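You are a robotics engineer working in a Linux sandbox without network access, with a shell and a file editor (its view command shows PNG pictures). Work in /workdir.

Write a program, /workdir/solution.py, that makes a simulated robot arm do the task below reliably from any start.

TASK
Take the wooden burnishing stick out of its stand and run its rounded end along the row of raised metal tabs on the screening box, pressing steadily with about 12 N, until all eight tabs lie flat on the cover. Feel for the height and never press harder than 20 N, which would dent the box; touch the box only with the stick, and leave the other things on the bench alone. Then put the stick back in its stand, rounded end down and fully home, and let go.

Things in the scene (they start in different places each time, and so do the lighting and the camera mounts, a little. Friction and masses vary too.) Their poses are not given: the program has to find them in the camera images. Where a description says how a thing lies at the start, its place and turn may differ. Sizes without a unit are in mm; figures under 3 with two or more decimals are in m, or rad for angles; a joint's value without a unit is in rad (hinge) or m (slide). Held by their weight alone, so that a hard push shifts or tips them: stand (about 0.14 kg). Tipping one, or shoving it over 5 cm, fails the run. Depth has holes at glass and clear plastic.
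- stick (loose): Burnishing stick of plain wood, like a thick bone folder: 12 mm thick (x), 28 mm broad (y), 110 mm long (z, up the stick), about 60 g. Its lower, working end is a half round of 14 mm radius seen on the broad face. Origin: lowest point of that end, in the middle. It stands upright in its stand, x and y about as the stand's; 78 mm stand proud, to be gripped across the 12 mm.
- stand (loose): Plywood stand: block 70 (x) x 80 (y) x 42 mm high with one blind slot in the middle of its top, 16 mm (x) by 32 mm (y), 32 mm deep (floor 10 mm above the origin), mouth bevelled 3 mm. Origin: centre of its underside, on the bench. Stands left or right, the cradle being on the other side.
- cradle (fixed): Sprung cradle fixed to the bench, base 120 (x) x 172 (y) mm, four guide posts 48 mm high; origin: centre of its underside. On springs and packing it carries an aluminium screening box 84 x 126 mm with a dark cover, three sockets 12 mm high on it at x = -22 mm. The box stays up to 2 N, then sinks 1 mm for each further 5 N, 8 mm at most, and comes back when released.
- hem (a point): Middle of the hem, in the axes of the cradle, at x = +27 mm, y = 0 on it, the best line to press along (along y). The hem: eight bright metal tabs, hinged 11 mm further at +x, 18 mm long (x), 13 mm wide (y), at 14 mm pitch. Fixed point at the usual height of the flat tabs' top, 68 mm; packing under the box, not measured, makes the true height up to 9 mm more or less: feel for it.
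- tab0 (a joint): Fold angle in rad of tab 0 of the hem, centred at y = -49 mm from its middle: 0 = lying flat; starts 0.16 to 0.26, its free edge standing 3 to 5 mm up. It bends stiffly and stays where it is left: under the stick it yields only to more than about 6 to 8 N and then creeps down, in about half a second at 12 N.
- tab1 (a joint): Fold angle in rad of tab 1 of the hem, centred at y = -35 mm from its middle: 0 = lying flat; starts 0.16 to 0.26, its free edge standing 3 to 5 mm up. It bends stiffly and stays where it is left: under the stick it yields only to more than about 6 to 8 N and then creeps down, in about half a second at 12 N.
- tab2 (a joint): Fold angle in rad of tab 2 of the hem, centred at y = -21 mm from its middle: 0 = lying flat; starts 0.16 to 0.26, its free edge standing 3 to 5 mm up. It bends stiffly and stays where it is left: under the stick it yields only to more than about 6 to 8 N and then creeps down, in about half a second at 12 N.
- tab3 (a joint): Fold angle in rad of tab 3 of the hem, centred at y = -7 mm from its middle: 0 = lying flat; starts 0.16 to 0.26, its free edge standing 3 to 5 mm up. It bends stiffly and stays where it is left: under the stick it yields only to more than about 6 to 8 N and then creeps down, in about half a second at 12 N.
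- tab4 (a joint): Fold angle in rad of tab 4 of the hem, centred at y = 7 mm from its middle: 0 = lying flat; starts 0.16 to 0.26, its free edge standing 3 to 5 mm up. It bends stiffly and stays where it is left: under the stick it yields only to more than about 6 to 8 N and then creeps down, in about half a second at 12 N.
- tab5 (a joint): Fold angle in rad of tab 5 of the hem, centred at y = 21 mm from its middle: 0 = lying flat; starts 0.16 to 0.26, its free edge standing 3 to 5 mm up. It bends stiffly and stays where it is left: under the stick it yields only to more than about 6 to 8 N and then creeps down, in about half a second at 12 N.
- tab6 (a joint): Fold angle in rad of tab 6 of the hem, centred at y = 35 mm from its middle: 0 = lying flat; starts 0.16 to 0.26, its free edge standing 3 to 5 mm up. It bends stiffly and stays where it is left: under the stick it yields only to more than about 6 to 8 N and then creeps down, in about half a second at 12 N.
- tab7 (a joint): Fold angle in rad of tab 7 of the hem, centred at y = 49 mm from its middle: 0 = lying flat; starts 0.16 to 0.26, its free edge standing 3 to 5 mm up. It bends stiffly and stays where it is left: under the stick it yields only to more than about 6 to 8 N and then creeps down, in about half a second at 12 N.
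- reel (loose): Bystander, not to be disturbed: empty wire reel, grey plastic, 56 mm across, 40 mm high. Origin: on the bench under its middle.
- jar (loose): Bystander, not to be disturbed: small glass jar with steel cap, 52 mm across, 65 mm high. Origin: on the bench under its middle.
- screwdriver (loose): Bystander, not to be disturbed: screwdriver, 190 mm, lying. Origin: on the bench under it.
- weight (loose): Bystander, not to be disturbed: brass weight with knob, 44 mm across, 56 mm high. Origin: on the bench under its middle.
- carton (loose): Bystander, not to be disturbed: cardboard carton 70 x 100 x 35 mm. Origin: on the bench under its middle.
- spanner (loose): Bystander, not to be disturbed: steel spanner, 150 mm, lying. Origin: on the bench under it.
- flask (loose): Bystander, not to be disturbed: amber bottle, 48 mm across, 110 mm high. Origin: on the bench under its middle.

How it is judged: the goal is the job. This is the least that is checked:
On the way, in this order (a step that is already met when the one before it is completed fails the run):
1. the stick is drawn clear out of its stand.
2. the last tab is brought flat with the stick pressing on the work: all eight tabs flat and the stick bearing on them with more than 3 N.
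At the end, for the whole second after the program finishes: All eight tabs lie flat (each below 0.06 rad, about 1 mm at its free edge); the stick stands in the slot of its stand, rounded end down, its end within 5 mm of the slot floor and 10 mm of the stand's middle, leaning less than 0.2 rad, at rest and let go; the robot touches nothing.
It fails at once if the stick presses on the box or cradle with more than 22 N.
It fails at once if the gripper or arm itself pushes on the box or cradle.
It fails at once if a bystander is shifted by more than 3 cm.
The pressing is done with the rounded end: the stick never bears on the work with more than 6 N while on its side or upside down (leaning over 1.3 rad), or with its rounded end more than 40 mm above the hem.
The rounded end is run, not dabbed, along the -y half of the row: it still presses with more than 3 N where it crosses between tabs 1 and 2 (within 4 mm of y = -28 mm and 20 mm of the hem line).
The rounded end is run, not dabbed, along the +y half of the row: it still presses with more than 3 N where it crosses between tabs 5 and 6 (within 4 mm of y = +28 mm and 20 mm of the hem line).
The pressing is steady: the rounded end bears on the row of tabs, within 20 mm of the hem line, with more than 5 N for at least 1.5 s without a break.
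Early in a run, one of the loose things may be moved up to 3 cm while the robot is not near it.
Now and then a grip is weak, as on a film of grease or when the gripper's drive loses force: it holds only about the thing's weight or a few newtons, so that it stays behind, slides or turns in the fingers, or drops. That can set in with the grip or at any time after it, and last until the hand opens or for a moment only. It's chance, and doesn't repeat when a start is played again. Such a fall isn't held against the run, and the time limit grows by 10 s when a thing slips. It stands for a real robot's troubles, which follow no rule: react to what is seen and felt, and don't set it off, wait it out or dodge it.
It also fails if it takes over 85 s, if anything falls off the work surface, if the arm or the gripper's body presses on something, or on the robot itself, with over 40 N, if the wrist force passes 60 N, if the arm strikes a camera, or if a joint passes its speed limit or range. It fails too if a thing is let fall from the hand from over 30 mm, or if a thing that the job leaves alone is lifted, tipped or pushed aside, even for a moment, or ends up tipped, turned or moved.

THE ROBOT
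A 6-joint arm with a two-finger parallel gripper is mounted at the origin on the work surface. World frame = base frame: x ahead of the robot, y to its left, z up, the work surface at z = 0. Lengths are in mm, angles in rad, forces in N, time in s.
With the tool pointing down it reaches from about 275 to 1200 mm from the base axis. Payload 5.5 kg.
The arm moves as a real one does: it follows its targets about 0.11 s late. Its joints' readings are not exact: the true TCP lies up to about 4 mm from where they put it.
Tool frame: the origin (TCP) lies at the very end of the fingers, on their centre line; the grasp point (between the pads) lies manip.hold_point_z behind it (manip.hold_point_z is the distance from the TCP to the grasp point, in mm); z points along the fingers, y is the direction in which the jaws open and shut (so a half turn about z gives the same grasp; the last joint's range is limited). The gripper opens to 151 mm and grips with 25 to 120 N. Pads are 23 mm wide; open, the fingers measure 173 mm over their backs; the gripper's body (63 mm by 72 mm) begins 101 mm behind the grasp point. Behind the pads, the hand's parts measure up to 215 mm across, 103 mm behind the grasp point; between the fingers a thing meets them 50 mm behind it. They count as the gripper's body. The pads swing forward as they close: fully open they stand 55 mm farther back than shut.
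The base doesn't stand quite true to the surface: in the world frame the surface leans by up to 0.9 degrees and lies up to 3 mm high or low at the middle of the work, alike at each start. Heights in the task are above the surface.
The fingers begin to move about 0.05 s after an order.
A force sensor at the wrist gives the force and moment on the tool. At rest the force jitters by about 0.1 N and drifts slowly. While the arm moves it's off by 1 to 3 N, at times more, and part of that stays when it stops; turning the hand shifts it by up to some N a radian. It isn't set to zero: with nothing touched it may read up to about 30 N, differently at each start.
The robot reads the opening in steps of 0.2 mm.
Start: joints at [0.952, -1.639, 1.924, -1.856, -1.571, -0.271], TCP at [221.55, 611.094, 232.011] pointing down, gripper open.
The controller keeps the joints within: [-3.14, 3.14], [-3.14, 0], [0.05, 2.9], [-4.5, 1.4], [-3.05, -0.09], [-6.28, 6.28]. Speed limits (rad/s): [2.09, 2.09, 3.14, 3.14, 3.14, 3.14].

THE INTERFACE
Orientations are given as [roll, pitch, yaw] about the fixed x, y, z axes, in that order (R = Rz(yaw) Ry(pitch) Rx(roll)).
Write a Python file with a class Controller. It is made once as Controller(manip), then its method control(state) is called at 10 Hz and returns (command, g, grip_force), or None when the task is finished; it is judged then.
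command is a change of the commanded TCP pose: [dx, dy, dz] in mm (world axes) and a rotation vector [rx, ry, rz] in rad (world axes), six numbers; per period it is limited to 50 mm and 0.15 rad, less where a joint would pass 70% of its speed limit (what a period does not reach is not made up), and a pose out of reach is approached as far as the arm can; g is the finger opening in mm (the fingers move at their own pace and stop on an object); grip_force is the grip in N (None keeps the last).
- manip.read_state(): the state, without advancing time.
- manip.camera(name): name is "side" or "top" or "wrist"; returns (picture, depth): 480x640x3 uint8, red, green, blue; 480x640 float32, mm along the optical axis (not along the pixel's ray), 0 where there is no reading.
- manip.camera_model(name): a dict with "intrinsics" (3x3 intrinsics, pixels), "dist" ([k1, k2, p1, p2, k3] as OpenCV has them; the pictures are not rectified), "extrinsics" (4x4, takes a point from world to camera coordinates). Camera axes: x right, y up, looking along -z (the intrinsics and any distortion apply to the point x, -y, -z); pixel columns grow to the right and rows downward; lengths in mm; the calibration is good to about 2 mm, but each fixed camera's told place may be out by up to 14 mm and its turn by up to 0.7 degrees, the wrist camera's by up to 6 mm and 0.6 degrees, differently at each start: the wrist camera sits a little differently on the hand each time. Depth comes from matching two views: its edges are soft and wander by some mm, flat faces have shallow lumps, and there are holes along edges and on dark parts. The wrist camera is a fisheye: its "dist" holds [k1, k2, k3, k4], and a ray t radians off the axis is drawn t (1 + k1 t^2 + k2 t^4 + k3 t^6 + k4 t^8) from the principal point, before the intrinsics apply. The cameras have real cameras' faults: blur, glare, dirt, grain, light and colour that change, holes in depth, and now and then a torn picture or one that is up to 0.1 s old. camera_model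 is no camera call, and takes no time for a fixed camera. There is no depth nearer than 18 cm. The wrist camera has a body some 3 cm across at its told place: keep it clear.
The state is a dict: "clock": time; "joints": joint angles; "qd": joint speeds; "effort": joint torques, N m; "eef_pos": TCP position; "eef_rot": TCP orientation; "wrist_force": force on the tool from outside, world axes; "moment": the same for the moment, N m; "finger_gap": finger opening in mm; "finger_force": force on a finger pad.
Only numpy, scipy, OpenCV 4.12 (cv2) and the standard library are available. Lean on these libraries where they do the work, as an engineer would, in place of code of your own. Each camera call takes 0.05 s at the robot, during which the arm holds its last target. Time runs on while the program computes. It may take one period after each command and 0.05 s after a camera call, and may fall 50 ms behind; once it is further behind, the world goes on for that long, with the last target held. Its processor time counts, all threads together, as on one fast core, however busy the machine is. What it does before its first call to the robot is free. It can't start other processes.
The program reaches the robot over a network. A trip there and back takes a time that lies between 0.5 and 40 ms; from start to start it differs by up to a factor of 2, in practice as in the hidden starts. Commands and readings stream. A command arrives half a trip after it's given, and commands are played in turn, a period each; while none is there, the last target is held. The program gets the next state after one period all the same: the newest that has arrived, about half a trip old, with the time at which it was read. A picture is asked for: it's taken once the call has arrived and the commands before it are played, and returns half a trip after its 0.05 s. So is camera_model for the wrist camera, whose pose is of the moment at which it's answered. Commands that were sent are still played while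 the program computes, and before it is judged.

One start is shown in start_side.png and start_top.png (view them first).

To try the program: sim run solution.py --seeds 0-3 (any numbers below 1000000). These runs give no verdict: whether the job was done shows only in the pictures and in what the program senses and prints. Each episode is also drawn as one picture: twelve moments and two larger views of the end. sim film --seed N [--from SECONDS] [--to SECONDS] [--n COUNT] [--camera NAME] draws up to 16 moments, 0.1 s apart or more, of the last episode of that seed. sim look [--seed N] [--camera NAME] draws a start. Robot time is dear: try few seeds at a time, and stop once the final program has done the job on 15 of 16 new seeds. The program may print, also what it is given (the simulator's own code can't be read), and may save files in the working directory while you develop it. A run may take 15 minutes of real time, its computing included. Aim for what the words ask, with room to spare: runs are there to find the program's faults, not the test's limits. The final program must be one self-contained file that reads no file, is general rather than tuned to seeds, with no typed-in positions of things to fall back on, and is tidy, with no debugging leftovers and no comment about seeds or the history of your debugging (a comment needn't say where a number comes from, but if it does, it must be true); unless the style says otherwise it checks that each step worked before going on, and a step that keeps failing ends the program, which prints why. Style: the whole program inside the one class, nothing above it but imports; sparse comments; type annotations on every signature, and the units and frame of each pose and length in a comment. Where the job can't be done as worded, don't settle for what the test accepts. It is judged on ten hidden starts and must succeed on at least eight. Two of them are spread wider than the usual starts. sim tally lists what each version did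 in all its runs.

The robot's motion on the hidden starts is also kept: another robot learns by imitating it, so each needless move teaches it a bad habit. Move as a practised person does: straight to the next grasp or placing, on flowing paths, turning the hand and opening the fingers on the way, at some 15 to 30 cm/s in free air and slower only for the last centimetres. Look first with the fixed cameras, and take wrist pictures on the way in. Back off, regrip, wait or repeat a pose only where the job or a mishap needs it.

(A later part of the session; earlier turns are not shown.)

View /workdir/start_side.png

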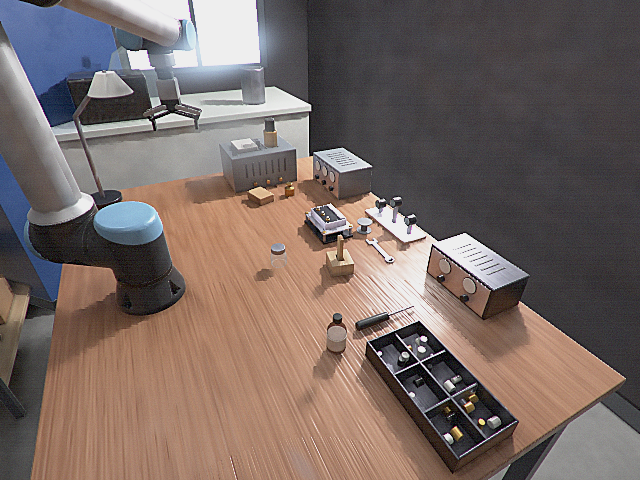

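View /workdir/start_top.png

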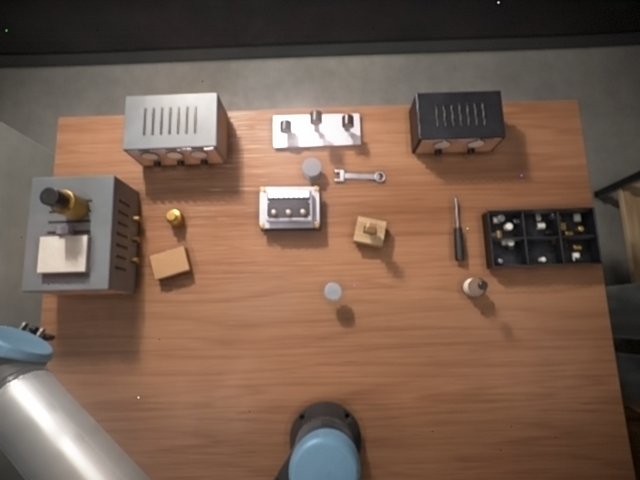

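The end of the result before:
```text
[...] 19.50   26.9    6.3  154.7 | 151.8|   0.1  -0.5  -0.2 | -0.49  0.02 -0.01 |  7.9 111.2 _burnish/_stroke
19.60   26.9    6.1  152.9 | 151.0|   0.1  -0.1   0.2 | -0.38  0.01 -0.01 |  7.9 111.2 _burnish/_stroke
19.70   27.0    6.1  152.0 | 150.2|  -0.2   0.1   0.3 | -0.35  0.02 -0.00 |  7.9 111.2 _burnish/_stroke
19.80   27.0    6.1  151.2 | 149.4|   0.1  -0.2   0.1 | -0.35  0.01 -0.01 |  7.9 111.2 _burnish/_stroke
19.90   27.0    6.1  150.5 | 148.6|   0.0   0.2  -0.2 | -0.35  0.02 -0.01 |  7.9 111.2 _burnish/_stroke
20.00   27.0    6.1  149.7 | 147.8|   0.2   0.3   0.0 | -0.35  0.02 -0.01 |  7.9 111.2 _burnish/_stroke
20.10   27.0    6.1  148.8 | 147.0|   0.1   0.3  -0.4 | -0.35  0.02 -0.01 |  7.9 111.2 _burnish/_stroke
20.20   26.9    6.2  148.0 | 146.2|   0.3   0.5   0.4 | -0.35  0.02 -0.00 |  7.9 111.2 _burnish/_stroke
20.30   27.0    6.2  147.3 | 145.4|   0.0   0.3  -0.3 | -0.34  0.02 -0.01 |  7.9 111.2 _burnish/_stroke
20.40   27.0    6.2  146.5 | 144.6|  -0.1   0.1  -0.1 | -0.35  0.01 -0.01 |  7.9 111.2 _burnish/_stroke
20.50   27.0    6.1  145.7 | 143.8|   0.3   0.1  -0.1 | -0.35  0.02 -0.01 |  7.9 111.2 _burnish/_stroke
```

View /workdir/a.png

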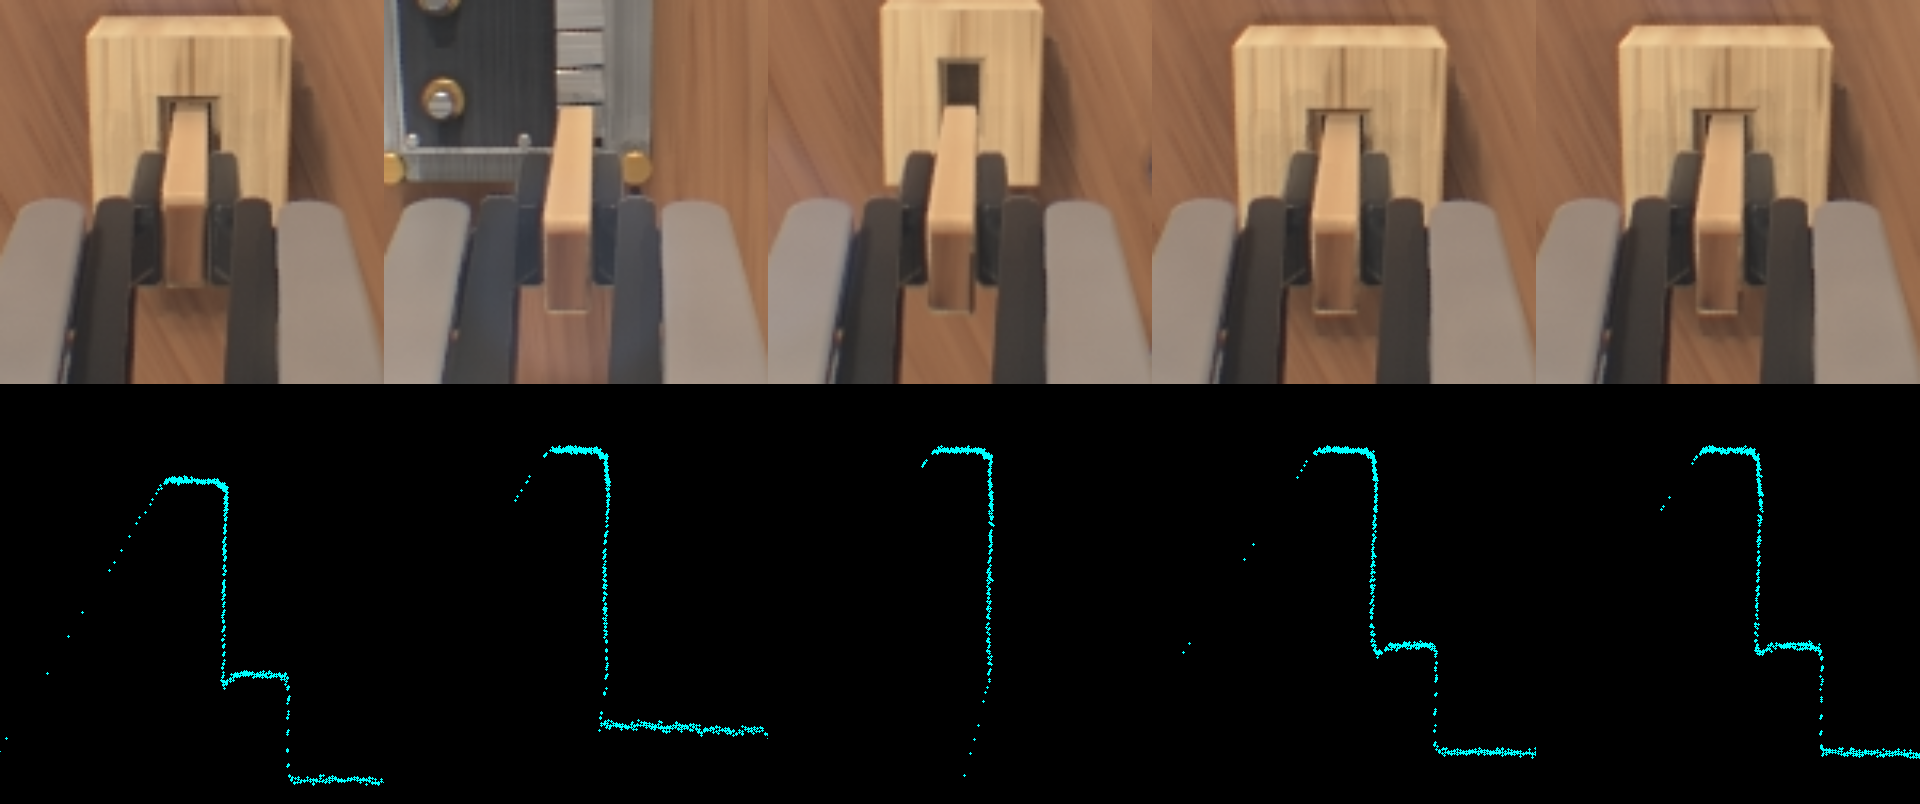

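```bash
cd /workdir; cat > e9.py <<'E'
from edit import *
import edit,re
rep("        aloft = (view.points[..., 2] > min(92, view.tcp_height - 26)) & (view.tool[..., 2] < 45)","        background = np.clip(view.tcp_height - 26, self.STAND_HEIGHT + 5, 92)  # height, mm\n        aloft = (view.points[..., 2] > background) & (view.tool[..., 2] < 45)")
rep("        raise otherwise\n","        raise self.Lost() if self.holding and self._limp() else otherwise\n")
rep("if not sliding and not self._well_held() or self.tip[2] < 42:","if not (sliding or self._well_held()) or self.tip[2] < 42:")
rep("            self.zero = zero\n","")
edit.s=re.sub(r'\n *(if oddness < 4: )?print\("(stand|head|hold|box|shades|felt|seat|retry|lying|orient|pick)",.*','',edit.s)
save()
E
python3 e9.py; cat solution.py; awk 'length>120{print FILENAME": "FNR}' solution.py
```

```bash
cd /workdir; sed -n 255,545p solution.py
```

```bash
cd /workdir; cat > v.py <<'E'
from replay import *
for k in range(16):
    r=load(k);c=solution.Controller(M(r));pics={p[0]:p[1] for p in r['pics'][:2]};c.manip.camera=lambda n:pics[n]
    f=c._match_block;out=[]
    def g(*a):
        x=f(*a);out.append(round(float(x[1]),2))
        if len(a)>6:
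            y=f(*a[:5],x[0][2]+np.pi/2+np.array([-.13,0,.13]),a[6]);out.append(round(float(x[1]-y[1]),3))
        return x
    c._match_block=g;c._survey();print(k,out,c.stand-r['end']['stand'],c.box-r['end']['box'])
E
python3 v.py
```

```text
from collections.abc import Callable, Generator
from itertools import product
from types import SimpleNamespace
from typing import Any

import cv2
import numpy as np
from scipy.optimize import least_squares, minimize
from scipy.spatial import ConvexHull
from scipy.spatial.distance import cdist
from scipy.spatial.transform import Rotation
from scipy.special import expit


class Controller:
    """Takes the stick from its stand, burnishes the hem flat and puts the stick back.

    Lengths are in mm, angles in rad, forces in N and times in s. Positions and rotations are in
    the world frame unless a comment names another; a "height" is measured from the bench, and a
    "place" is (x, y, yaw) in the world frame.
    """

    PERIOD = 0.1  # s
    SPEED, ACCEL, TURN_RATE = 280.0, 600.0, 0.8  # mm/s, mm/s^2, rad/s
    STICK_LENGTH, STICK_RADIUS, STICK_THICKNESS = 110.0, 14.0, 12.0  # mm
    STAND_HALF, STAND_HEIGHT, SLOT_FLOOR = (35.0, 40.0), 42.0, 10.0  # mm, stand frame
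    BOX_HALF, HEM_X, END_TAB_Y = (42.0, 63.0), 27.0, 49.0  # mm, cradle frame
    GRIP_DEPTH, OPENING = 43.0, 44.0  # mm: TCP below the stick's top; finger gap around the stick
    HEAD_HEIGHT = SLOT_FLOOR + STICK_LENGTH  # mm, of the stick's top when it is home
    REACH = STICK_LENGTH - GRIP_DEPTH  # mm, tool z of the stick's end when it is well held
    PAD_EDGE = 11.0  # mm, tool x of the pads' sides as the depth picture shows them
    FIRM_GRIP, LIGHT_GRIP, PRESS_FORCE = 110.0, 35.0, 12.0  # N
    CRUISE = 215.0  # mm, world z of the TCP while the hand is tilted and swung round
    SPRING = 5.0  # N/mm
    STROKE_START, STROKE_SPEED = -52.5, 10.0  # mm along the stroke from the hem's middle; mm/s
    CELL, MAP_CORNER, MAP_SHAPE = 4.0, (120.0, -720.0), (220, 360)  # mm; world mm; cells
    STICK_TO_TOOL = Rotation.from_euler("xyz", [np.pi, 0, np.pi / 2])

    class Failure(Exception):
        """A step kept failing."""

    class Lost(Exception):
        """The stick is not where it should be."""

    def __init__(self, manip: Any) -> None:
        cv2.setNumThreads(1)
        self.manip = manip
        self.state = manip.read_state()
        self.pos = np.array(self.state["eef_pos"], float)  # commanded TCP, world mm
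        self.rot = Rotation.from_euler("xyz", self.state["eef_rot"])  # commanded, tool to world
        self.moved = np.zeros(3)  # last commanded step, world mm
        self.gap, self.squeeze = self.OPENING, self.FIRM_GRIP
        self.models = {name: manip.camera_model(name) for name in ("top", "side", "wrist")}
        self.rays = {name: self._rays(name) for name in self.models}
        camera = np.linalg.inv(self.models["wrist"]["extrinsics"])
        self.eye = self.rot.inv().apply(camera[:3, 3] - self.pos)  # wrist camera, tool mm
        self.eye_rays = self.rays["wrist"] @ camera[:3, :3].T @ self.rot.as_matrix()
        self.eye_fixes = 0
        self.holding = False
        self.tip, self.hold = np.zeros(3), self.STICK_TO_TOOL  # the stick's origin (mm) and axes, tool frame
        self.hem_height = 68.0  # mm
        self.reached = self.STROKE_START  # mm along the stroke, from the hem's middle
        self.flat = False
        self.hem_side = 1
        self.grounds: dict[str, float] = {}
        self.forces: list[np.ndarray] = []  # all wrist readings, world N
        self.script = self._job()

    def control(self, state: dict) -> tuple | None:
        self.state = state
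        self.forces.append(state["wrist_force"])
        try:
            return next(self.script, None)
        except self.Failure as reason:
            print(f"Stopped: {reason}")
            return None

    # ---- the job ----

    def _job(self) -> Generator:
        self._survey()
        lost = False
        for _ in range(7):
            try:
                if lost:
                    yield from self._recover()
                    lost = False
                yield from self._inspect_stand()
                if self.flat and self._is_home():
                    print("Done: the tabs feel flat and the stick is home.")
                    return
                if (yield from self._take()) and not self.flat:
                    yield from self._burnish()
                yield from self._put_back()
            except self.Lost:
                print("Lost the stick; looking for it.")
                lost = True
        raise self.Failure("the stick keeps slipping")

    def _inspect_stand(self) -> Generator:
        hover, rot = self._over_stand(self.stand, self.HEAD_HEIGHT + 12), self._down(self.stand[2])
        if np.linalg.norm(hover - self.pos) > 25 or (rot * self.rot.inv()).magnitude() > 0.3:
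            yield from self._fly(hover, rot, 0, 65)
            yield from self._look(self._see_stand, self.Failure("the wrist camera does not show the stand"))
            yield from self._descend(self._over_stand(self.stand, self.HEAD_HEIGHT + 12), self._down(self.stand[2]), 70)
        yield from self._look(self._see_stand_and_stick, self.Lost())
        if self.surveyed_stand is not None:
            # The top camera's error is much the same everywhere.
            error = np.clip(self.stand[:2] - self.surveyed_stand, -25, 25)
            self.box[:2] += error
            self.obstacles[:, :2] += error / 2
            self.surveyed_stand = None

    def _take(self) -> Generator:
        # Grip and start the lift; True if the stick comes along, seen while the slot still guards it.
        self.gap, self.squeeze = 30.0, self.FIRM_GRIP
        grasp = self._over_stand(self.head, self.head[2] - self.GRIP_DEPTH)
        yield from self._descend(grasp, self._down(self.stand[2]), 0)
        self.tip, self.hold = np.array([0, 0, self.REACH]), self.STICK_TO_TOOL
        yield from self._grip()
        view = yield from self._look(self._see_hold, self.Lost())
        self.grounds["stand"] = self._ground(view, self.stand, None)
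        self.grounds.setdefault("box", self._ground(view, self.box, None))
        gripped = self.tip[2]
        for pose in self._path([self.pos + [0, 0, 26]], self.rot, 110, 90):
            if self._limp():
                break
            yield self._step(*pose)
        else:
            yield from self._look_at_hold()
            if self.tip[2] - gripped < 2 and not self._limp():
                return True
        print("The grip is weak; taking a new one.")
        return False

    def _grip(self) -> Generator:
        self.gap = 0.0
        for period in range(8):
            before = self.state["finger_gap"]
            # Rising a little makes up for the pads' forward swing.
            yield self._step(self.pos + [0, 0, 0.5 * (period < 2)])
            if period and (self.state["finger_force"] > 0.7 * self.squeeze or before - self.state["finger_gap"] < 0.3):
                break
        self.holding = True

    def _burnish(self) -> Generator:
        # Ends with the tabs flat, or early if the stick needs a new grip at the stand.
        unseen = self.Failure("the wrist camera does not show the box and the stick")
        yield from self._fly(*self._over_hem(self.reached, 24), 35, 45)
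        yield from self._look(self._see_box, unseen)
        yield from self._descend(*self._over_hem(self.reached, 24), 45)
        slides = 0
        for _ in range(5):
            reach = self.tip[2]
            yield from self._look(self._see_box, unseen)
            sliding = self._limp() or self.tip[2] > reach + 2
            if not (sliding or self._well_held()) or self.tip[2] < 42:
                print("The stick has shifted in the fingers; taking a new grip at the stand.")
                return
            yield from self._descend(*self._over_hem(self.reached, 11), 8)
            if not (yield from self._stroke()):
                print("The stick slides under load; gripping again.")
                slides += 1
                if slides > 2:
                    return
                # It rests on the hem while the fingers open for a moment.
                self.holding, self.gap = False, self.STICK_THICKNESS + 9 * slides
                for _ in range(slides):
                    yield self._step(self.pos)
                yield from self._grip()
                yield from self._look_at_hold()
            if self.flat:
                return
            yield from self._travel([self.pos + [0, 0, 20]], self.rot, 100, 0)
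        raise self.Failure("the tabs will not lie flat")

    def _stroke(self) -> Generator:
        # Feel for the hem and run along it under force control; False if the stick slides instead.
        y, level = self.reached, 11.0  # mm along the stroke; commanded mm over the flat tabs
        floor = min(-8.0, self.REACH - self.tip[2])  # a level (mm) that only a sliding stick reaches
        start, force = len(self.forces) - 2, np.zeros(3)
        free = np.median(self.forces[start - 10:start], axis=0)
        while force[2] < 3 and level > floor:
            level -= 0.8
            yield self._step(*self._over_hem(y, level))
            zero = np.clip(np.median(self.forces[start:start + 9], axis=0), free - 2, free + 2)
            force = self.forces[-1] - zero
        profile, felts, speed = [], [np.inf] * 2, 0.0
        for _ in range(250):
            force, lag = self.forces[-1] - zero, self.state["eef_pos"] - self.pos
            felt = level + lag[2] + max(force[2] - 2, 0) / self.SPRING  # level of the surface, unloaded
            felts.append(felt)
            if felt < floor:
                self.tip = self.tip - self.hold.apply([0, 0, felt])
                self._feels_flat(profile[:-3])
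                return False
            settled = force[2] > 0.9 * self.PRESS_FORCE and felts[-3] - felt < 0.1
            if force[2] > 0.65 * self.PRESS_FORCE and (profile or settled):
                profile.append((y + lag @ self._along(), felt))
                floor = min(height for _, height in profile[:-8] or profile[:1]) - 1.5
                self.reached = max(y - 14, self.reached)
                if settled and profile[-1][0] > self.END_TAB_Y - 1:
                    self.flat = self._feels_flat(profile)
                    return True
                speed = min(speed + self.STROKE_SPEED / 2, self.STROKE_SPEED)
            else:
                speed = 0.0
            y = min(y + speed * self.PERIOD, self.END_TAB_Y + 1)
            # The last step has yet to show in the force; a tab's side load counts once it is large.
            load = max(force[2], np.linalg.norm(force) - 2.5) - 0.6 * self.SPRING * self.moved[2]
            level += np.clip(0.65 * (load - self.PRESS_FORCE) / self.SPRING, -0.7, 1.5)
            yield self._step(*self._over_hem(y, level))
        raise self.Failure("the pressing force will not settle")

    def _feels_flat(self, profile: list) -> bool:
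        # profile: (mm along the stroke, felt level in mm). Flat tabs lie on one nearly level line.
        if not profile:
            return False
        along, felt = np.array(profile).T
        spots = np.linspace(-self.END_TAB_Y, self.END_TAB_Y, 8) - 3  # where the end touches one tab only
        spots = spots[(spots > along[0] - 2) & (spots < along[-1])]
        if len(spots) == 0:
            return False
        levels = np.array([np.percentile(felt[abs(along - y) < 4.5], 30) for y in spots])
        proud = min((levels - slope * spots for slope in np.linspace(-0.025, 0.025, 21)), key=np.std)
        raised = spots[proud - proud.min() > 0.5]
        if len(raised):
            print("A tab still stands proud; going over it again.")
            self.reached = max(raised[0] - 14, self.STROKE_START)
        return len(raised) == 0

    def _put_back(self, turn: float = 0.0) -> Generator:
        # turn: the stick's yaw (rad) in the stand's frame, none or half a turn.
        mouth = self.STAND_HEIGHT
        if np.linalg.norm(self._tip_point()[:2] - self.stand[:2]) > 20 or self._tip_point()[2] > mouth + 40:
            yield from self._fly(*self._over_slot(mouth + 25, turn), 20, 15)
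        for nudge in (0, 0, 4, -4):  # mm along the stand's x
            if self._tip_point()[2] > mouth:
                self._see_stand((yield from self._look_at_hold()))
                pos, rot = self._over_slot(mouth + 18, turn)
                if np.linalg.norm((pos - self.pos)[:2]) > 5 or (rot * self.rot.inv()).magnitude() > 0.08:
                    yield from self._descend(pos, rot, 0)
                    self._see_stand((yield from self._look_at_hold()))
                pos, rot = self._over_slot(mouth + 3, turn)
                yield from self._descend(pos + (rot * self.hold).apply([nudge, 0, 0]), rot, 12)
            if (yield from self._seat()):
                break
            print("The stick caught on the stand; aiming again.")
            yield from self._travel([self.pos + [0, 0, mouth + 20 - self._tip_point()[2]]], self.rot, 100, 0)
        else:
            raise self.Failure("the stick will not go into its slot")
        self.holding, self.gap, shut = False, self.OPENING, self.state["finger_gap"]
        for _ in range(10):
            yield self._step(self.pos)
            if self.state["finger_gap"] > shut + 9:
                break
        else:
            raise self.Failure("the fingers will not open")
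        yield from self._travel([self._over_stand(self.pos, self.HEAD_HEIGHT + 22)], self.rot, 200, 0)

    def _seat(self) -> Generator:
        # Lower the stick until it is stopped, gently at the slot's mouth and floor; True if at the floor.
        readings = [self.state["wrist_force"][2]]
        while readings[-1] - np.median(readings) < 3:
            height = self._tip_point()[2]
            if height < self.SLOT_FLOOR - (1 if self._limp() else 6):
                break
            drop = min(max(1.2, self.STAND_HEIGHT - 2 - height), np.clip(0.5 * (height - self.SLOT_FLOOR), 0.5, 4))
            yield self._step(self.pos - [0, 0, drop])
            readings.append(self.state["wrist_force"][2])
        yield self._step(np.array([*self.pos[:2], self.state["eef_pos"][2]]))
        view = yield from self._look_at_hold()
        self.grounds["stand"] = self._ground(view, self.stand, None)
        return self._tip_point()[2] < self.SLOT_FLOOR + 5

    def _limp(self) -> bool:
        return self.state["finger_force"] < 0.3 * self.squeeze

    def _well_held(self) -> bool:
        return 48 < self.tip[2] < 82 and (self.hold * self.STICK_TO_TOOL.inv()).magnitude() < 0.25

    def _is_home(self) -> bool:
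        lean = np.linalg.norm(self.head[:2] - self.stand[:2]) / self.STICK_LENGTH
        return lean < 0.15 and self.head[2] < self.HEAD_HEIGHT + 4

    # ---- a dropped stick ----

    def _recover(self) -> Generator:
        # Ends with the stick in its stand. A lying one is gripped at a slant, so that the hand can stand it up.
        spot, heading = self.state["eef_pos"], self.moved / (np.linalg.norm(self.moved) + 1)  # world mm; direction
        self.holding, self.gap = False, self.OPENING
        while np.linalg.norm(self.moved) > 5:
< truncated lines 293-639 >
        # (a, b, c) of the bench's plane z = a x + b y + c, from world points (mm).
        points = points[abs(points[:, 2]) < 35][::9]
        if len(points) < 100:
            raise self.Failure("the bench is not visible")
        rows = np.column_stack([points[:, :2], np.ones(len(points))])
        plane = np.array([0, 0, np.median(points[:, 2])])
        for band in (15, 7, 4, 3):
            near = abs(points[:, 2] - rows @ plane) < band
            plane = np.linalg.lstsq(rows[near], points[near, 2], rcond=None)[0]
        return plane

    def _fixed_view(self, name: str) -> np.ndarray:
        # Points as (world x, world y, height) in mm.
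        depth = self.manip.camera(name)[1]
        camera = np.linalg.inv(self.models[name]["extrinsics"])
        points = (self.rays[name] * depth[..., None])[depth > 0] @ camera[:3, :3].T + camera[:3, 3]
        bench = self._fit_bench(points)
        points[:, 2] -= points[:, :2] @ bench[:2] + bench[2]
        return points

    def _wrist_view(self, window: tuple = np.s_[130:340, 205:415]) -> SimpleNamespace:
        # Per pixel, in mm: tool (tool frame); points (world x, world y, height) and their rays from eye.
        picture, depth = (image[window] for image in self.manip.camera("wrist"))
        valid, offsets = depth > 0, self.eye_rays[window] * depth[..., None]
        self._align_eye(self.eye + offsets[valid], self.state["finger_gap"])
        tool = self.eye + offsets
        states = self.state, self.manip.read_state()
        span = max(states[1]["clock"] - states[0]["clock"], 0.05)
        weights = np.array([0.045, span - 0.045]) / span  # the picture is taken as the call begins
        rot = Rotation.from_euler("xyz", [state["eef_rot"] for state in states]).mean(weights).as_matrix()
        track = np.array([state["eef_pos"] for state in states])
        eye, rays = rot @ self.eye + weights @ track, self.eye_rays[window] @ rot.T
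        hand = cv2.morphologyEx(np.uint8(tool[..., 2] < 0), cv2.MORPH_OPEN, np.ones((5, 5)))
        clear = valid & (cv2.dilate(hand, np.ones((7, 7))) == 0)
        bench = self._fit_bench((eye + rays * depth[..., None])[clear])
        eye[2] -= bench @ [eye[0], eye[1], 1]
        rays[..., 2] -= rays[..., :2] @ bench[:2]
        return SimpleNamespace(picture=picture, valid=valid, clear=clear, tool=tool, eye=eye, rays=rays,
                               points=eye + rays * depth[..., None], bench=bench,
                               tcp_height=eye[2] - rot[2] @ self.eye, sinking=(track[0, 2] - track[1, 2]) / span)

    @staticmethod
    def _ground(view: SimpleNamespace, place: np.ndarray, known: float | None) -> float:
        # World z (mm) of the bench at a place. A picture may be 0.1 s old, so a moving one only bounds it.
        seen = view.bench @ [place[0], place[1], 1]
        return seen if known is None else float(np.median([seen, seen + 0.11 * view.sinking, known]))

    def _look(self, see: Callable[[SimpleNamespace], bool], otherwise: Exception) -> Generator:
        # Take wrist pictures until `see` accepts one, braking if the first will not do.
        for _ in range(6):
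            view = self._wrist_view()
            if see(view):
                return view
            yield self._step(self.pos + 0.3 * self.moved)
        raise self.Lost() if self.holding and self._limp() else otherwise

    def _look_at_hold(self) -> Generator:
        return self._look(self._see_hold, self.Failure("the wrist camera does not show the held stick"))

    def _align_eye(self, tool: np.ndarray, gap: float) -> None:
        # Shift the wrist camera so that the pads, among these points (tool mm), appear where they are.
        if abs(gap - self.OPENING) > 1:
            return
        pads = tool[(abs(tool[:, 2] + 22) < 12) & (abs(tool[:, 0] - self.PAD_EDGE) < 14)]
        sides = [pads[abs(pads[:, 1] * sign - gap / 2 - 6) < 17] for sign in (-1, 1)]
        if min(map(len, sides)) < 30:
            return
        edge = np.median(np.vstack(sides)[:, 0])
        middle = np.mean([side[abs(side[:, 0] - edge) < 3, 1].mean() for side in sides])
        self.eye_fixes += 1
        self.eye = self.eye - np.array([edge - self.PAD_EDGE, middle, 0]) / self.eye_fixes

    def _height_map(self, points: np.ndarray, corner: np.ndarray, shape: tuple) -> np.ndarray:
        # Greatest height (mm) per cell, NaN where unseen; corner is cell (0, 0) in world mm.
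        cells = np.rint((points[:, :2] - corner) / self.CELL).astype(int)
        inside = ((cells >= 0) & (cells < shape)).all(axis=1)
        heights = np.full(shape, -np.inf)
        np.maximum.at(heights, tuple(cells[inside].T), points[inside, 2])
        return np.where(np.isfinite(heights), heights, np.nan)

    def _match_block(self, top: np.ndarray, around: np.ndarray, corner: np.ndarray, half: tuple,
                     skirt: float, yaws: np.ndarray, bonus: np.ndarray | float = 0.0) -> tuple[np.ndarray, float]:
        # Place and score of the rectangle (half sizes, mm) that `top` fills and, `skirt` mm out, `around` rings.
        reach = int(np.hypot(half[0] + skirt + 12, half[1] + skirt + 12) / self.CELL)
        grid = np.dstack(np.mgrid[-reach:reach + 1, -reach:reach + 1]) * self.CELL
        best, best_score = np.zeros(3), -1.0
        for yaw in yaws:
            outside = (abs(self._local(grid, np.array([0, 0, yaw]))) - half).max(axis=2)
            inner = np.clip(0.5 - outside / self.CELL, 0, 1)
            ring = np.clip(0.5 + (outside - skirt) / self.CELL, 0, 1) * (outside < skirt + 12)
            score = bonus + sum(cv2.filter2D(np.float32(mask), -1, np.float32(kernel / kernel.sum()))
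                                for mask, kernel in ((top, inner), (around, ring)))
            if score.max() > best_score:
                cell = np.array(np.unravel_index(score.argmax(), score.shape))
                best, best_score = np.array([*(corner + cell * self.CELL), yaw]), score.max()
        return best, best_score

    def _fit_block(self, view: SimpleNamespace, usable: np.ndarray, place: np.ndarray, half: tuple,
                   top: float, level: float) -> tuple[np.ndarray, float]:
        # Refine a block's place from the outline of its part between two heights (mm); also the misfit.
        near = usable & ((abs(self._local(self._cut(view, top), place)) - half).max(axis=2) ** 2 < 100)
        cuts = [self._cut(view, height)[near] for height in (top, level)]
        seen = np.clip(0.5 + (view.points[near][:, 2] - level) / (top - level), 0, 1)
        if min(seen.sum(), (1 - seen).sum()) < 3 * sum(half):
            return place, np.inf

        def misfit(guess: np.ndarray) -> np.ndarray:
            outside = np.minimum(*[(abs(self._local(cut, guess)) - half).max(axis=1) for cut in cuts])
            return expit(-outside) - seen

        fit = least_squares(misfit, place, x_scale=[1, 1, 0.02], max_nfev=15, ftol=1e-4)
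        return fit.x, float(np.mean(fit.fun**2))

    @staticmethod
    def _cut(view: SimpleNamespace, height: float) -> np.ndarray:
        # World (x, y) in mm where each pixel's ray passes a height (mm).
        return view.eye[:2] + view.rays[..., :2] * ((height - view.eye[2]) / view.rays[..., 2:])

    def _survey(self) -> None:
        corner, yaws = np.array(self.MAP_CORNER), np.radians(np.arange(-90, 90, 7.5))
        for _ in range(4):
            side = self._height_map(self._fixed_view("side"), corner, self.MAP_SHAPE)
            top = self._height_map(self._fixed_view("top"), corner, self.MAP_SHAPE)
            stick = sum(0.25 * cv2.dilate(np.float32(abs(heights - 105) < 30), np.ones((size, size)))
                        for heights, size in ((top, 7), (side, 15)))
            self.box, box_score = self._match_block(abs(top - 73) < 22, top < 25, corner, self.BOX_HALF, 28, yaws)
            self.stand, stand_score = self._match_block(abs(top - 43) < 13, top < 25, corner, self.STAND_HALF, 0, yaws, stick)
            if box_score > 1.5 and stand_score > 1.75:
                coarse = cv2.dilate(np.nan_to_num(top), np.ones((3, 3)))[::3, ::3]
                tall = (coarse > 25) & (coarse < 330)
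                spots = np.column_stack([corner + np.argwhere(tall) * 3 * self.CELL, coarse[tall]])
                spots[np.linalg.norm(spots[:, :2] - self.stand[:2], axis=1) < 40, 2] = self.STAND_HEIGHT
                self.obstacles = spots[np.linalg.norm(spots[:, :2] - self.pos[:2], axis=1) > 140]
                self.surveyed_stand = self.stand[:2].copy()
                return
        raise self.Failure("the fixed cameras do not show the box and the stand with its stick")

    def _find_block(self, view: SimpleNamespace, near: np.ndarray, half: tuple, skirt: float,
                    band: tuple) -> np.ndarray:
        # Rough place, about the place `near`, of a block whose top lies in a band of heights (mm).
        corner = near[:2] - 35 * self.CELL
        heights = self._height_map(view.points[view.clear], corner, (71, 71))
        unseen = 0.5 * np.isnan(heights)
        far = np.hypot(*np.mgrid[-35:36, -35:36]) * self.CELL > 70
        top = (heights > band[0]) & (heights < band[1])
        return self._match_block(top + unseen, (heights < 25) + unseen, corner, half, skirt, near[2:], -1.0 * far)[0]

    def _below(self, view: SimpleNamespace, height: float) -> np.ndarray:
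        # Pixels clear of the hand and of all that stands over a height (mm).
        over = np.uint8(view.valid & (view.points[..., 2] > height))
        return view.clear & (cv2.dilate(over, np.ones((5, 5))) == 0)

    def _see_stand(self, view: SimpleNamespace) -> bool:
        top = self.STAND_HEIGHT
        usable = self._below(view, top + 10)
        place = self._find_block(view, self.stand, self.STAND_HALF, 0, (top - 4, top + 5))
        place, misfit = self._fit_block(view, usable, place, self.STAND_HALF, top, top / 2)
        if misfit > 0.025:
            fits = [self._fit_block(view, usable, place - [0, 0, turn], self.STAND_HALF, top, top / 2)
                    for turn in (0, np.copysign(np.pi / 2, place[2]))]
            place, misfit = fits[fits[1][1] < fits[0][1]]
        if misfit > 0.05:
            return False
        self.stand, self.grounds["stand"] = place, self._ground(view, place, self.grounds.get("stand"))
        return True

    def _see_stick(self, view: SimpleNamespace) -> bool:
        # Sets head, the middle of the standing stick's top, as (world x, world y, height) in mm.
        points = view.points[view.clear]
        points = points[(points[:, 2] > 108) & (np.linalg.norm(points[:, :2] - self.stand[:2], axis=1) < 35)]
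        if len(points) < 40:
            return False
        top = np.percentile(points[:, 2], 70)
        guess = np.array([*np.median(points[:, :2], axis=0), self.stand[2]])
        half = (self.STICK_THICKNESS / 2, self.STICK_RADIUS)
        place, misfit = self._fit_block(view, view.clear, guess, half, top, top - 30)
        self.head = np.array([*place[:2], top])
        return misfit < 0.09

    def _see_hold(self, view: SimpleNamespace) -> bool:
        # The stick can only slide and turn in the tool's xz plane: fit its side and top there (mm).
        background = np.clip(view.tcp_height - 26, self.STAND_HEIGHT + 5, 92)  # height, mm
        aloft = (view.points[..., 2] > background) & (view.tool[..., 2] < 45)
        points = view.tool[view.valid & aloft & (abs(view.tool[..., :2]) < (70, 2.5)).all(axis=2)]
        points = points[np.unique(np.rint(points[:, ::2] / 1.5), axis=0, return_index=True)[1]]
        if len(points) < 15:
            return False
        pivot = np.array([0, 0, -self.manip.hold_point_z])
        up = self.hold.apply([0, 0, 1])
        across = np.cross([0, 1, 0], up)
        half = abs(self.hold.inv().apply(across)) @ [self.STICK_THICKNESS / 2, self.STICK_RADIUS, 0]

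        def misfit(shift: np.ndarray) -> np.ndarray:
            # shift: mm across and up the stick, and rad about tool y at the grasp point.
            back = Rotation.from_rotvec([0, -shift[2], 0]).apply(points - pivot) + pivot - self.tip
            ends = abs(back @ up - shift[1] - self.STICK_LENGTH / 2) - self.STICK_LENGTH / 2
            outside = np.maximum(abs(back @ across - shift[0]) - half, ends)
            return np.r_[outside, 0.02 * shift]

        def slide_to_top(seen: np.ndarray, turn: float) -> float:
            # The slide (mm) that puts the stick's top at the upper end of these points (tool mm).
            top = np.percentile((seen - pivot) @ Rotation.from_rotvec([0, turn, 0]).apply(up), 96)
            return top + (pivot - self.tip) @ up - self.STICK_LENGTH

        shift, best = None, 0.65
        for turn, from_top in product((0, 0.3, -0.3, 0.7, -0.7, 1.2, -1.2), (False, True)):
            slide = from_top * slide_to_top(points, turn)
            fit = least_squares(misfit, [0, slide, turn], loss="soft_l1", x_scale=[1, 1, 0.03], ftol=1e-4, max_nfev=30)
            share = np.mean(abs(fit.fun) < 2)
            if share > best:
                shift, best = fit.x, share + 0.03
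            if share > 0.85:
                break
        if shift is None:
            return False
        on_stick = points[abs(misfit(shift)[:-3]) < 2]
        slide = slide_to_top(on_stick, shift[2])
        if shift[1] > slide + 5 and np.percentile(on_stick[:, 2], 4) > -50:  # unless too near for depth
            shift[1] = slide + 2
        if (abs(shift) < (1.5, 1.0, 0.03)).all():  # mere noise: average it out
            shift = shift / 2
        swing = Rotation.from_rotvec([0, shift[2], 0])
        self.tip = pivot + swing.apply(self.tip + shift[0] * across + shift[1] * up - pivot)
        self.hold = swing * self.hold
        return True

    def _see_stand_and_stick(self, view: SimpleNamespace) -> bool:
        return self._see_stand(view) and self._see_stick(view)

    def _see_box(self, view: SimpleNamespace) -> bool:
        place = self._find_block(view, self.box, self.BOX_HALF, 24, (54, 92))
        cover = view.clear & (abs(self._local(view.points, place)) < (14, 50)).all(axis=2)
        if cover.sum() < 100:
            return False
        top = np.median(view.points[cover][:, 2])
        usable = self._below(view, top + 14)
        for _ in range(2):
            place, misfit = self._fit_block(view, usable, place, self.BOX_HALF, top, top - 13)
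        local = self._local(self._cut(view, top), place)
        strips = [usable & (abs(local - (side * self.HEM_X, 0)) < (6, 52)).all(axis=2) for side in (1, -1)]
        if misfit > 0.06 or min(strip.sum() for strip in strips) < 50:
            return False
        if self.reached == self.STROKE_START:
            shades = [np.median(view.picture[strip]) for strip in strips]
            self.hem_side = 1 if shades[0] > shades[1] else -1
        self.box, self.hem_height = place, top + 2
        self.grounds["box"] = self._ground(view, place, self.grounds.get("box"))
        return self._see_hold(view)
solution.py: 416
solution.py: 766
```

```text
            if self.state["finger_gap"] > shut + 9:
                break
        else:
            raise self.Failure("the fingers will not open")
        yield from self._travel([self._over_stand(self.pos, self.HEAD_HEIGHT + 22)], self.rot, 200, 0)

    def _seat(self) -> Generator:
        # Lower the stick until it is stopped, gently at the slot's mouth and floor; True if at the floor.
        readings = [self.state["wrist_force"][2]]
        while readings[-1] - np.median(readings) < 3:
            height = self._tip_point()[2]
            if height < self.SLOT_FLOOR - (1 if self._limp() else 6):
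                break
            drop = min(max(1.2, self.STAND_HEIGHT - 2 - height), np.clip(0.5 * (height - self.SLOT_FLOOR), 0.5, 4))
            yield self._step(self.pos - [0, 0, drop])
            readings.append(self.state["wrist_force"][2])
        yield self._step(np.array([*self.pos[:2], self.state["eef_pos"][2]]))
        view = yield from self._look_at_hold()
        self.grounds["stand"] = self._ground(view, self.stand, None)
        return self._tip_point()[2] < self.SLOT_FLOOR + 5

    def _limp(self) -> bool:
        return self.state["finger_force"] < 0.3 * self.squeeze

    def _well_held(self) -> bool:
        return 48 < self.tip[2] < 82 and (self.hold * self.STICK_TO_TOOL.inv()).magnitude() < 0.25

    def _is_home(self) -> bool:
        lean = np.linalg.norm(self.head[:2] - self.stand[:2]) / self.STICK_LENGTH
        return lean < 0.15 and self.head[2] < self.HEAD_HEIGHT + 4

    # ---- a dropped stick ----

    def _recover(self) -> Generator:
        # Ends with the stick in its stand. A lying one is gripped at a slant, so that the hand can stand it up.
        spot, heading = self.state["eef_pos"], self.moved / (np.linalg.norm(self.moved) + 1)  # world mm; direction
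        self.holding, self.gap = False, self.OPENING
        while np.linalg.norm(self.moved) > 5:
            yield self._step(self.pos + 0.6 * self.moved)
        rot = self._down(self.stand[2])
        if np.linalg.norm(spot[:2] - self.stand[:2]) < 130:
            view = yield from self._lookout(self.stand, rot, 190)
            if self._see_stand_and_stick(view):
                return
        for offset in (0, -170, 170, 0):
            view = yield from self._lookout(spot + rot.apply([offset, 0, 0]), rot, 190)
            if lying := self._find_lying(view, view.eye, 260):
                break
        else:
            raise self.Failure("the dropped stick is nowhere to be seen")
        for _ in range(2):
            # A stick on edge shows its round end only from the side.
            aside = lying.axes[1] * np.copysign(170 * lying.on_edge, -lying.axes[1] @ lying.middle)
            close = yield from self._lookout(lying.middle + aside, rot, 125)
            if again := self._find_lying(close, lying.middle, 50):
                view, lying = close, again
            elif view is None:
                raise self.Lost
            self._orient(lying, view, heading)
            things = self._things_around(lying, view)
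            if plan := self._plan_standing(lying, things):
                yield from self._stand_up(lying, *plan)
                return
            yield from self._lay_aside(lying, things)
            view, heading = None, 3 * lying.axes[0]
        raise self.Failure("there is no room to stand the dropped stick up")

    def _lookout(self, spot: np.ndarray, rot: Rotation, height: float) -> Generator:
        # Returns a wide, still view from over spot (world mm), with the TCP at least at a height (mm).
        goal = self._over_stand(spot, height) - rot.apply([self.eye[0], 0, 0])
        goal[2] = max(goal[2], self._safe_z(np.linspace(self.pos, goal, 9)).max())
        rise = max(goal[2] - self.pos[2], 0)
        yield from self._travel([self.pos + [0, 0, rise], goal], rot, self.SPEED, 0, rise / 2)
        for _ in range(2):
            yield self._step(self.pos)
        return self._wrist_view(np.s_[40:340, 120:500])

    @staticmethod
    def _tops(view: SimpleNamespace) -> np.ndarray:
        # Pixels on the upper faces of things, without the blurred slopes around them.
        heights = cv2.medianBlur(np.float32(view.points[..., 2] * view.clear), 3)
        return (heights > 6) & (cv2.dilate(heights, np.ones((5, 5))) - heights < 6)

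    def _find_lying(self, view: SimpleNamespace, spot: np.ndarray, within: float) -> SimpleNamespace | None:
        # The stick, if it lies `within` mm of spot (world mm). ground: the bench's world z (mm) there;
        # middle: (world x, world y, height) in mm; axes: world rows along, across and up; half: mm on those.
        red, _, blue = cv2.split(np.float32(cv2.blur(view.picture, (3, 3))))
        wood = cv2.morphologyEx(np.uint8(self._tops(view) & (blue < 0.88 * red)), cv2.MORPH_OPEN, np.ones((3, 3)))
        _, labels, stats, _ = cv2.connectedComponentsWithStats(wood, connectivity=4)
        best, least = None, 2.5
        for label in np.flatnonzero(stats[:, cv2.CC_STAT_AREA] > 100)[1:]:
            patch = (labels == label) & view.clear
            points = view.points[patch]
            along = np.linalg.svd(points - points.mean(axis=0), full_matrices=False)[2][0]
            across = np.cross([0, 0, 1], along) / (np.hypot(*along[:2]) + 1e-9)
            axes = np.array([along, across, np.cross(along, across)])
            low, high = np.percentile(points @ axes.T, [1, 99], axis=0)
            on_edge = high[1] - low[1] < 19
            half = np.array([self.STICK_LENGTH / 2, self.STICK_RADIUS, self.STICK_THICKNESS / 2])
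            half = half[[0, 2, 1]] if on_edge else half
            middle = np.array([*(low + high)[:2] / 2, np.percentile(points @ axes[2], 65) - half[2]]) @ axes
            too_grey = max(blue[patch].sum() / red[patch].sum() - 0.68, 0) / 0.045
            too_dark = max(0.8 - red[patch].mean() / np.median(red), 0) / 0.12
            oddness = np.linalg.norm([*(high - low - 2 * half + (6, 1, 0))[:2] / (8, 2.5), too_grey, too_dark])
            at_hand = np.linalg.norm((middle - spot)[:2]) < within and np.linalg.norm(middle[:2]) > 275
            if oddness < least and at_hand and half[2] - 4 < middle[2] < 105 and abs(along[2]) < 0.85:
                best, least = SimpleNamespace(middle=middle, axes=axes, half=half, on_edge=on_edge), oddness
                best.ground = self._ground(view, middle, None)
        return best

    def _orient(self, lying: SimpleNamespace, view: SimpleNamespace, heading: np.ndarray) -> None:
        # Fit the stick's outline to the picture's edges either way round; axes[0] ends up leaving the round end.
        length, radius = self.STICK_LENGTH / 2, self.STICK_RADIUS
        face = [(radius - length - radius * np.sin(t), radius * np.cos(t)) for t in np.linspace(0, np.pi, 9)]
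        model = np.array([(u, w, v) if lying.on_edge else (u, v, w)  # mm on lying.axes
                          for u, v in [*face, (length, radius), (length, -radius)]
                          for w in (-self.STICK_THICKNESS / 2, self.STICK_THICKNESS / 2)])
        image = np.log(np.float32(view.picture) + 20)
        edges = np.hypot(cv2.Sobel(image, -1, 1, 0), cv2.Sobel(image, -1, 0, 1)).sum(axis=2) ** 0.5
        spots = self._cut(view, lying.middle[2])

        def outside(shift: np.ndarray, flip: int, where: np.ndarray) -> np.ndarray:
            # mm from the outline, shifted by mm along and across and turned by mm at its ends.
            local = Rotation.from_euler("z", shift[2] / length).apply(model * (flip, 1, 1)) + [*shift[:2], 0]
            rays = lying.middle + local @ lying.axes - view.eye
            sides = ConvexHull(view.eye[:2] + rays[:, :2] * (lying.middle[2] - view.eye[2]) / rays[:, 2:]).equations
            return (where @ sides[:, :2].T + sides[:, 2]).max(axis=-1)

        def cost(shift: np.ndarray, flip: int) -> float:
            return -np.average(edges, weights=np.exp(-outside(shift, flip, spots) ** 2 / 2) + 1e-9)

        near = abs(outside(np.zeros(3), 1, spots)) < 12
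        edges, spots = edges[near], spots[near]
        fits = {}
        for flip in (1, -1):
            starts = np.array([[u, 0, 0] for u in range(-8, 9, 2)], float)
            start = starts[np.argmin([cost(start, flip) for start in starts])]
            options = {"initial_simplex": start + np.eye(4, 3, -1), "maxfev": 50}
            fits[flip] = minimize(cost, start, (flip,), "Nelder-Mead", options=options)
        # In doubt: a carried stick lands on its round end and topples forward.
        lead = fits[1].fun / fits[-1].fun - 1 + 0.01 * heading @ lying.axes[0]
        flip = 1 if lead > 0 else -1
        lying.middle = lying.middle + fits[flip].x[0] * lying.axes[0]
        lying.axes = lying.axes * [[flip], [flip], [1]]

    def _things_around(self, lying: SimpleNamespace, view: SimpleNamespace) -> np.ndarray:
        # All but the stick, as (world x, world y, height) in mm: from the wrist nearby, else from the survey.
        seen = view.points[::2, ::2][(view.clear & self._tops(view))[::2, ::2]]
        other = (abs((seen - lying.middle) @ lying.axes.T)[:, :2] > lying.half[:2] + (10, 12)).any(axis=1)
        seen = seen[other & (np.linalg.norm(seen - lying.middle, axis=1) < 220)]
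        return np.vstack([seen, self._obstacles_beyond(lying.middle, 110)])

    def _grasps(self, lying: SimpleNamespace, things: np.ndarray, slants: list, grips: list) -> Generator:
        # Grasps at slants (degrees from the stick) and grips (mm from its round end), each with its TCP pose
        # (world, mm), the stick's pose (tool, mm) and the hand's clearance (mm).
        along, across, up = lying.axes
        stick = Rotation.from_matrix(np.column_stack([across, up, along] if lying.on_edge else [-up, across, along]))
        end = lying.middle - lying.half[0] * along + [0, 0, lying.ground]
        for slant, grip, side in product(np.radians(slants), grips, (1, -1)):
            pointing = -np.cos(slant) * along - np.sin(slant) * up
            if pointing[2] < -0.65:
                rot = Rotation.from_matrix(np.column_stack([side * np.cross(across, pointing), side * across, pointing]))
                pos = end + grip * along + (4 + self.PAD_EDGE * abs(np.cos(slant)) - lying.half[2]) * up
                yield SimpleNamespace(pos=pos, rot=rot, tip=rot.inv().apply(end - pos), hold=rot.inv() * stick,
                                      slant=slant, grip=grip, room=self._room(pos, rot, lying.half[1], things))

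    def _plan_standing(self, lying: SimpleNamespace, things: np.ndarray) -> tuple | None:
        # The grasp, and the stick's turn (rad) in the stand, that leave room at both places.
        around_stand = self._obstacles_beyond(self.stand, 80)
        best, best_merit = None, -np.inf
        for grasp, turn in product(self._grasps(lying, things, [30, 45, 55], [85, 70]), (0.0, np.pi)):
            if grasp.tip[0] < 0:  # the hand would hide the stand from the camera
                continue
            self.tip, self.hold = grasp.tip, grasp.hold
            pos, rot = self._over_slot(self.SLOT_FLOOR, turn)
            room = min(grasp.room, self._room(pos, rot, lying.half[1], around_stand), 25)
            turning = abs(np.diff([0, self._angles(grasp.rot)[2], self._angles(rot)[2], 0])).sum()
            merit = room - 15 * grasp.slant - turning + 0.1 * grasp.grip
            if room > 5 and merit > best_merit:
                best, best_merit = (grasp, turn), merit
        return best

    def _pick_up(self, lying: SimpleNamespace, grasp: SimpleNamespace) -> Generator:
        self.tip, self.hold = grasp.tip, grasp.hold
        self.gap, self.squeeze = 2 * lying.half[1] + 12, self.LIGHT_GRIP
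        over = [[*self.pos[:2], self.CRUISE], [*grasp.pos[:2], self.CRUISE], grasp.pos + [0, 0, 110]]
        yield from self._travel(over, grasp.rot, self.SPEED, 90)
        yield from self._descend(grasp.pos + [0, 0, 3], grasp.rot, 4)
        # On the bench the fingers feel their way down; on anything else they keep clear.
        yield from self._lower(8 if lying.middle[2] < 9 else 3)
        yield from self._grip()

    def _stand_up(self, lying: SimpleNamespace, grasp: SimpleNamespace, turn: float) -> Generator:
        yield from self._pick_up(lying, grasp)
        goal, rot = self._over_slot(0, turn)
        yield from self._travel([[*self.pos[:2], self.CRUISE], [*goal[:2], self.CRUISE]], rot, self.SPEED, 0, 70)
        yield from self._look_at_hold()
        yield from self._descend(*self._over_slot(self.STAND_HEIGHT + 30, turn), 50)
        yield from self._put_back(turn)

    def _lay_aside(self, lying: SimpleNamespace, things: np.ndarray) -> Generator:
        # Move a hemmed-in stick to a free spot of the bench, and update `lying`.
        grasp = max(self._grasps(lying, things, [70, 90, 110], [25, 40, 55, 70, 85]), key=self._ease, default=None)
        if grasp is None or grasp.room < -4:
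            raise self.Failure("there is no room to grip the dropped stick")
        along = np.array([0, np.copysign(1, lying.axes[0, 1]), 0])
        axes = np.array([along, np.cross([0, 0, 1], along), [0, 0, 1]])
        spots = lying.middle[:2] + np.mgrid[-160:161:20, -160:161:20].reshape(2, -1).T
        spots = spots[np.linalg.norm(spots, axis=1) > 380]
        free = [cdist(spots + ahead * along[:2], things[:, :2]).min(axis=1) for ahead in (-20, 50, 120)]
        spot = spots[np.argmax(np.min(free, axis=0) - 0.1 * np.linalg.norm(spots - lying.middle[:2], axis=1))]
        swing = Rotation.from_matrix(axes.T @ lying.axes)
        middle = np.array([*spot, lying.half[2]])
        yield from self._pick_up(lying, grasp)
        goal = middle + swing.apply(self.pos - lying.middle)
        height = self._safe_z(np.linspace(self.pos, goal, 9)).max(initial=self.pos[2] + 70)
        over = [[*self.pos[:2], height], [*goal[:2], height], goal + [0, 0, 40]]
        yield from self._travel(over, swing * grasp.rot, self.SPEED, 100, 50)
        yield from self._descend(goal + [0, 0, 5], self.rot, 4)
        yield from self._lower(9)
        self.holding, self.gap = False, 2 * lying.half[1] + 16
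        for _ in range(3):
            yield self._step(self.pos)
        lying.middle, lying.axes = middle, axes

    @staticmethod
    def _ease(grasp: SimpleNamespace) -> float:
        return min(grasp.room, 15) - 10 * abs(np.cos(grasp.slant)) - 0.05 * abs(grasp.grip - 55)

    def _obstacles_beyond(self, spot: np.ndarray, distance: float) -> np.ndarray:
        # spot: world mm; distance: mm.
        return self.obstacles[np.linalg.norm(self.obstacles[:, :2] - spot[:2], axis=1) > distance]

    def _room(self, pos: np.ndarray, rot: Rotation, half_width: float, things: np.ndarray) -> float:
        # Clearance (mm) of the hand at a TCP pose (world mm) from things (world x, y, height) and from its base.
        finger = half_width + 14
        balls = np.array([(0, side * y, z, radius) for side in (1, -1) for y, z, radius in (  # tool frame, mm
            (finger, -8, 12), (finger, -28, 12), (finger + 10, -50, 18), (45, -75, 22), (45, -105, 22))]
            + [(0, 0, z, 48) for z in range(-150, -380, -45)] + [(0, 0, -450, 100), (*self.eye, 35)])
        centres = pos + rot.apply(balls[:, :3])
        offsets = centres[:, None] - things
        offsets[..., 2] = np.maximum(offsets[..., 2], 0)
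        wrist_reach = np.linalg.norm(centres[-2, :2])
        return min((np.linalg.norm(offsets, axis=2) - balls[:, 3:]).min(), wrist_reach - 330, 1150 - wrist_reach)

    # ---- geometry ----

    def _over_stand(self, spot: np.ndarray, height: float) -> np.ndarray:
        # World point (mm) over spot (world x, y) at a height (mm) above the bench at the stand.
        return np.array([spot[0], spot[1], self._bench_z("stand") + height])

    def _bench_z(self, thing: str) -> float:
        # World z (mm) of the bench under "stand" or "box"; nominally 0 until the wrist camera has seen it.
        return self.grounds.get(thing, 0.0)

    def _along(self) -> np.ndarray:
        # The stroke's direction in the world; self.box is turned so that this is its +y.
        return np.array([-np.sin(self.box[2]), np.cos(self.box[2]), 0])

    def _carrying(self, point: np.ndarray, yaw: float) -> tuple[np.ndarray, Rotation]:
        # TCP pose (world, mm) that stands the held stick upright on a world point (mm).
        rot = Rotation.from_euler("z", yaw) * self.hold.inv()
        return point - rot.apply(self.tip), rot

    def _over_hem(self, y: float, level: float) -> tuple[np.ndarray, Rotation]:
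        # TCP pose (world, mm) with the stick's end y mm along the stroke, `level` mm over the flat tabs.
        offset = Rotation.from_euler("z", self.box[2]).apply([self.hem_side * self.HEM_X, y, 0])
        return self._carrying(offset + [*self.box[:2], self._bench_z("box") + self.hem_height + level], self.box[2])

    def _over_slot(self, height: float, turn: float) -> tuple[np.ndarray, Rotation]:
        # TCP pose (world, mm) with the stick's end on the slot's axis at a height (mm), `turn` rad from the stand.
        return self._carrying(self._over_stand(self.stand, height), self.stand[2] + turn)

    def _tip_point(self) -> np.ndarray:
        # The held stick's end as (world x, world y, height) in mm.
        return self.pos + self.rot.apply(self.tip) - [0, 0, self._bench_z("stand")]

    def _down(self, yaw: float) -> Rotation:
        # Tool pointing down, jaws along the x axis of a thing with this world yaw.
        return Rotation.from_euler("z", yaw) * self.STICK_TO_TOOL.inv()

    def _angles(self, rot: Rotation) -> np.ndarray:
        # A tool rotation as two tilts from pointing down and a world yaw as in _down.
        return (rot * self.STICK_TO_TOOL).as_euler("xyz")

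    @staticmethod
    def _local(points: np.ndarray, place: np.ndarray) -> np.ndarray:
        # World points (mm) as (x, y) in mm in the frame of a place.
        c, s = np.cos(place[2]), np.sin(place[2])
        return (points[..., :2] - place[:2]) @ np.array([[c, -s], [s, c]])
```

```text
0 [1.86, 2.05, 0.132] [ 6.927  6.27  -0.078] [ 9.971  6.147 -0.056]
1 [1.93, 2.05, 0.069] [-10.106  23.49   -0.046] [-1.998 19.798 -0.047]
2 [1.93, 1.9, 0.096] [11.04   7.768  0.008] [16.056  7.365  0.07 ]
3 [1.96, 2.13, 0.145] [ 2.081 -6.302 -0.073] [ 6.027 -8.918 -0.064]
4 [1.96, 1.91, 0.109] [-4.994  6.205  0.029] [-3.729 11.162 -0.019]
5 [1.92, 1.85, 0.166] [1.318 6.902 0.007] [ 4.766 -5.347 -0.024]
6 [1.9, 1.92, 0.087] [-0.817  0.259  0.028] [0.556 4.654 0.031]
7 [1.94, 1.95, 0.084] [-7.072  3.204 -0.013] [ 4.755 -0.995 -0.03 ]
8 [1.94, 1.86, 0.004] [ 6.161 -6.956  0.012] [ 4.023 -3.575 -0.043]
9 [1.93, 1.97, 0.075] [10.146  7.56   0.012] [17.667  7.989  0.079]
10 [1.94, 2.07, 0.141] [ 0.521  3.795 -0.045] [ 3.882  6.193 -0.002]
11 [1.92, 1.94, 0.041] [-15.637   7.107  -0.051] [-13.265   1.987   0.007]
12 [1.94, 2.1, 0.155] [ 1.656 13.947  0.103] [ 0.743 10.049 -0.05 ]
13 [1.98, 1.96, 0.009] [7.854 3.581 1.509] [14.857  7.745  0.03 ]
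14 [1.96, 2.1, 0.084] [-2.209 16.085  0.071] [ 3.812 16.973  0.032]
15 [1.98, 1.84, 0.108] [6.824 9.514 0.009] [ 4.033 12.092 -0.085]
```

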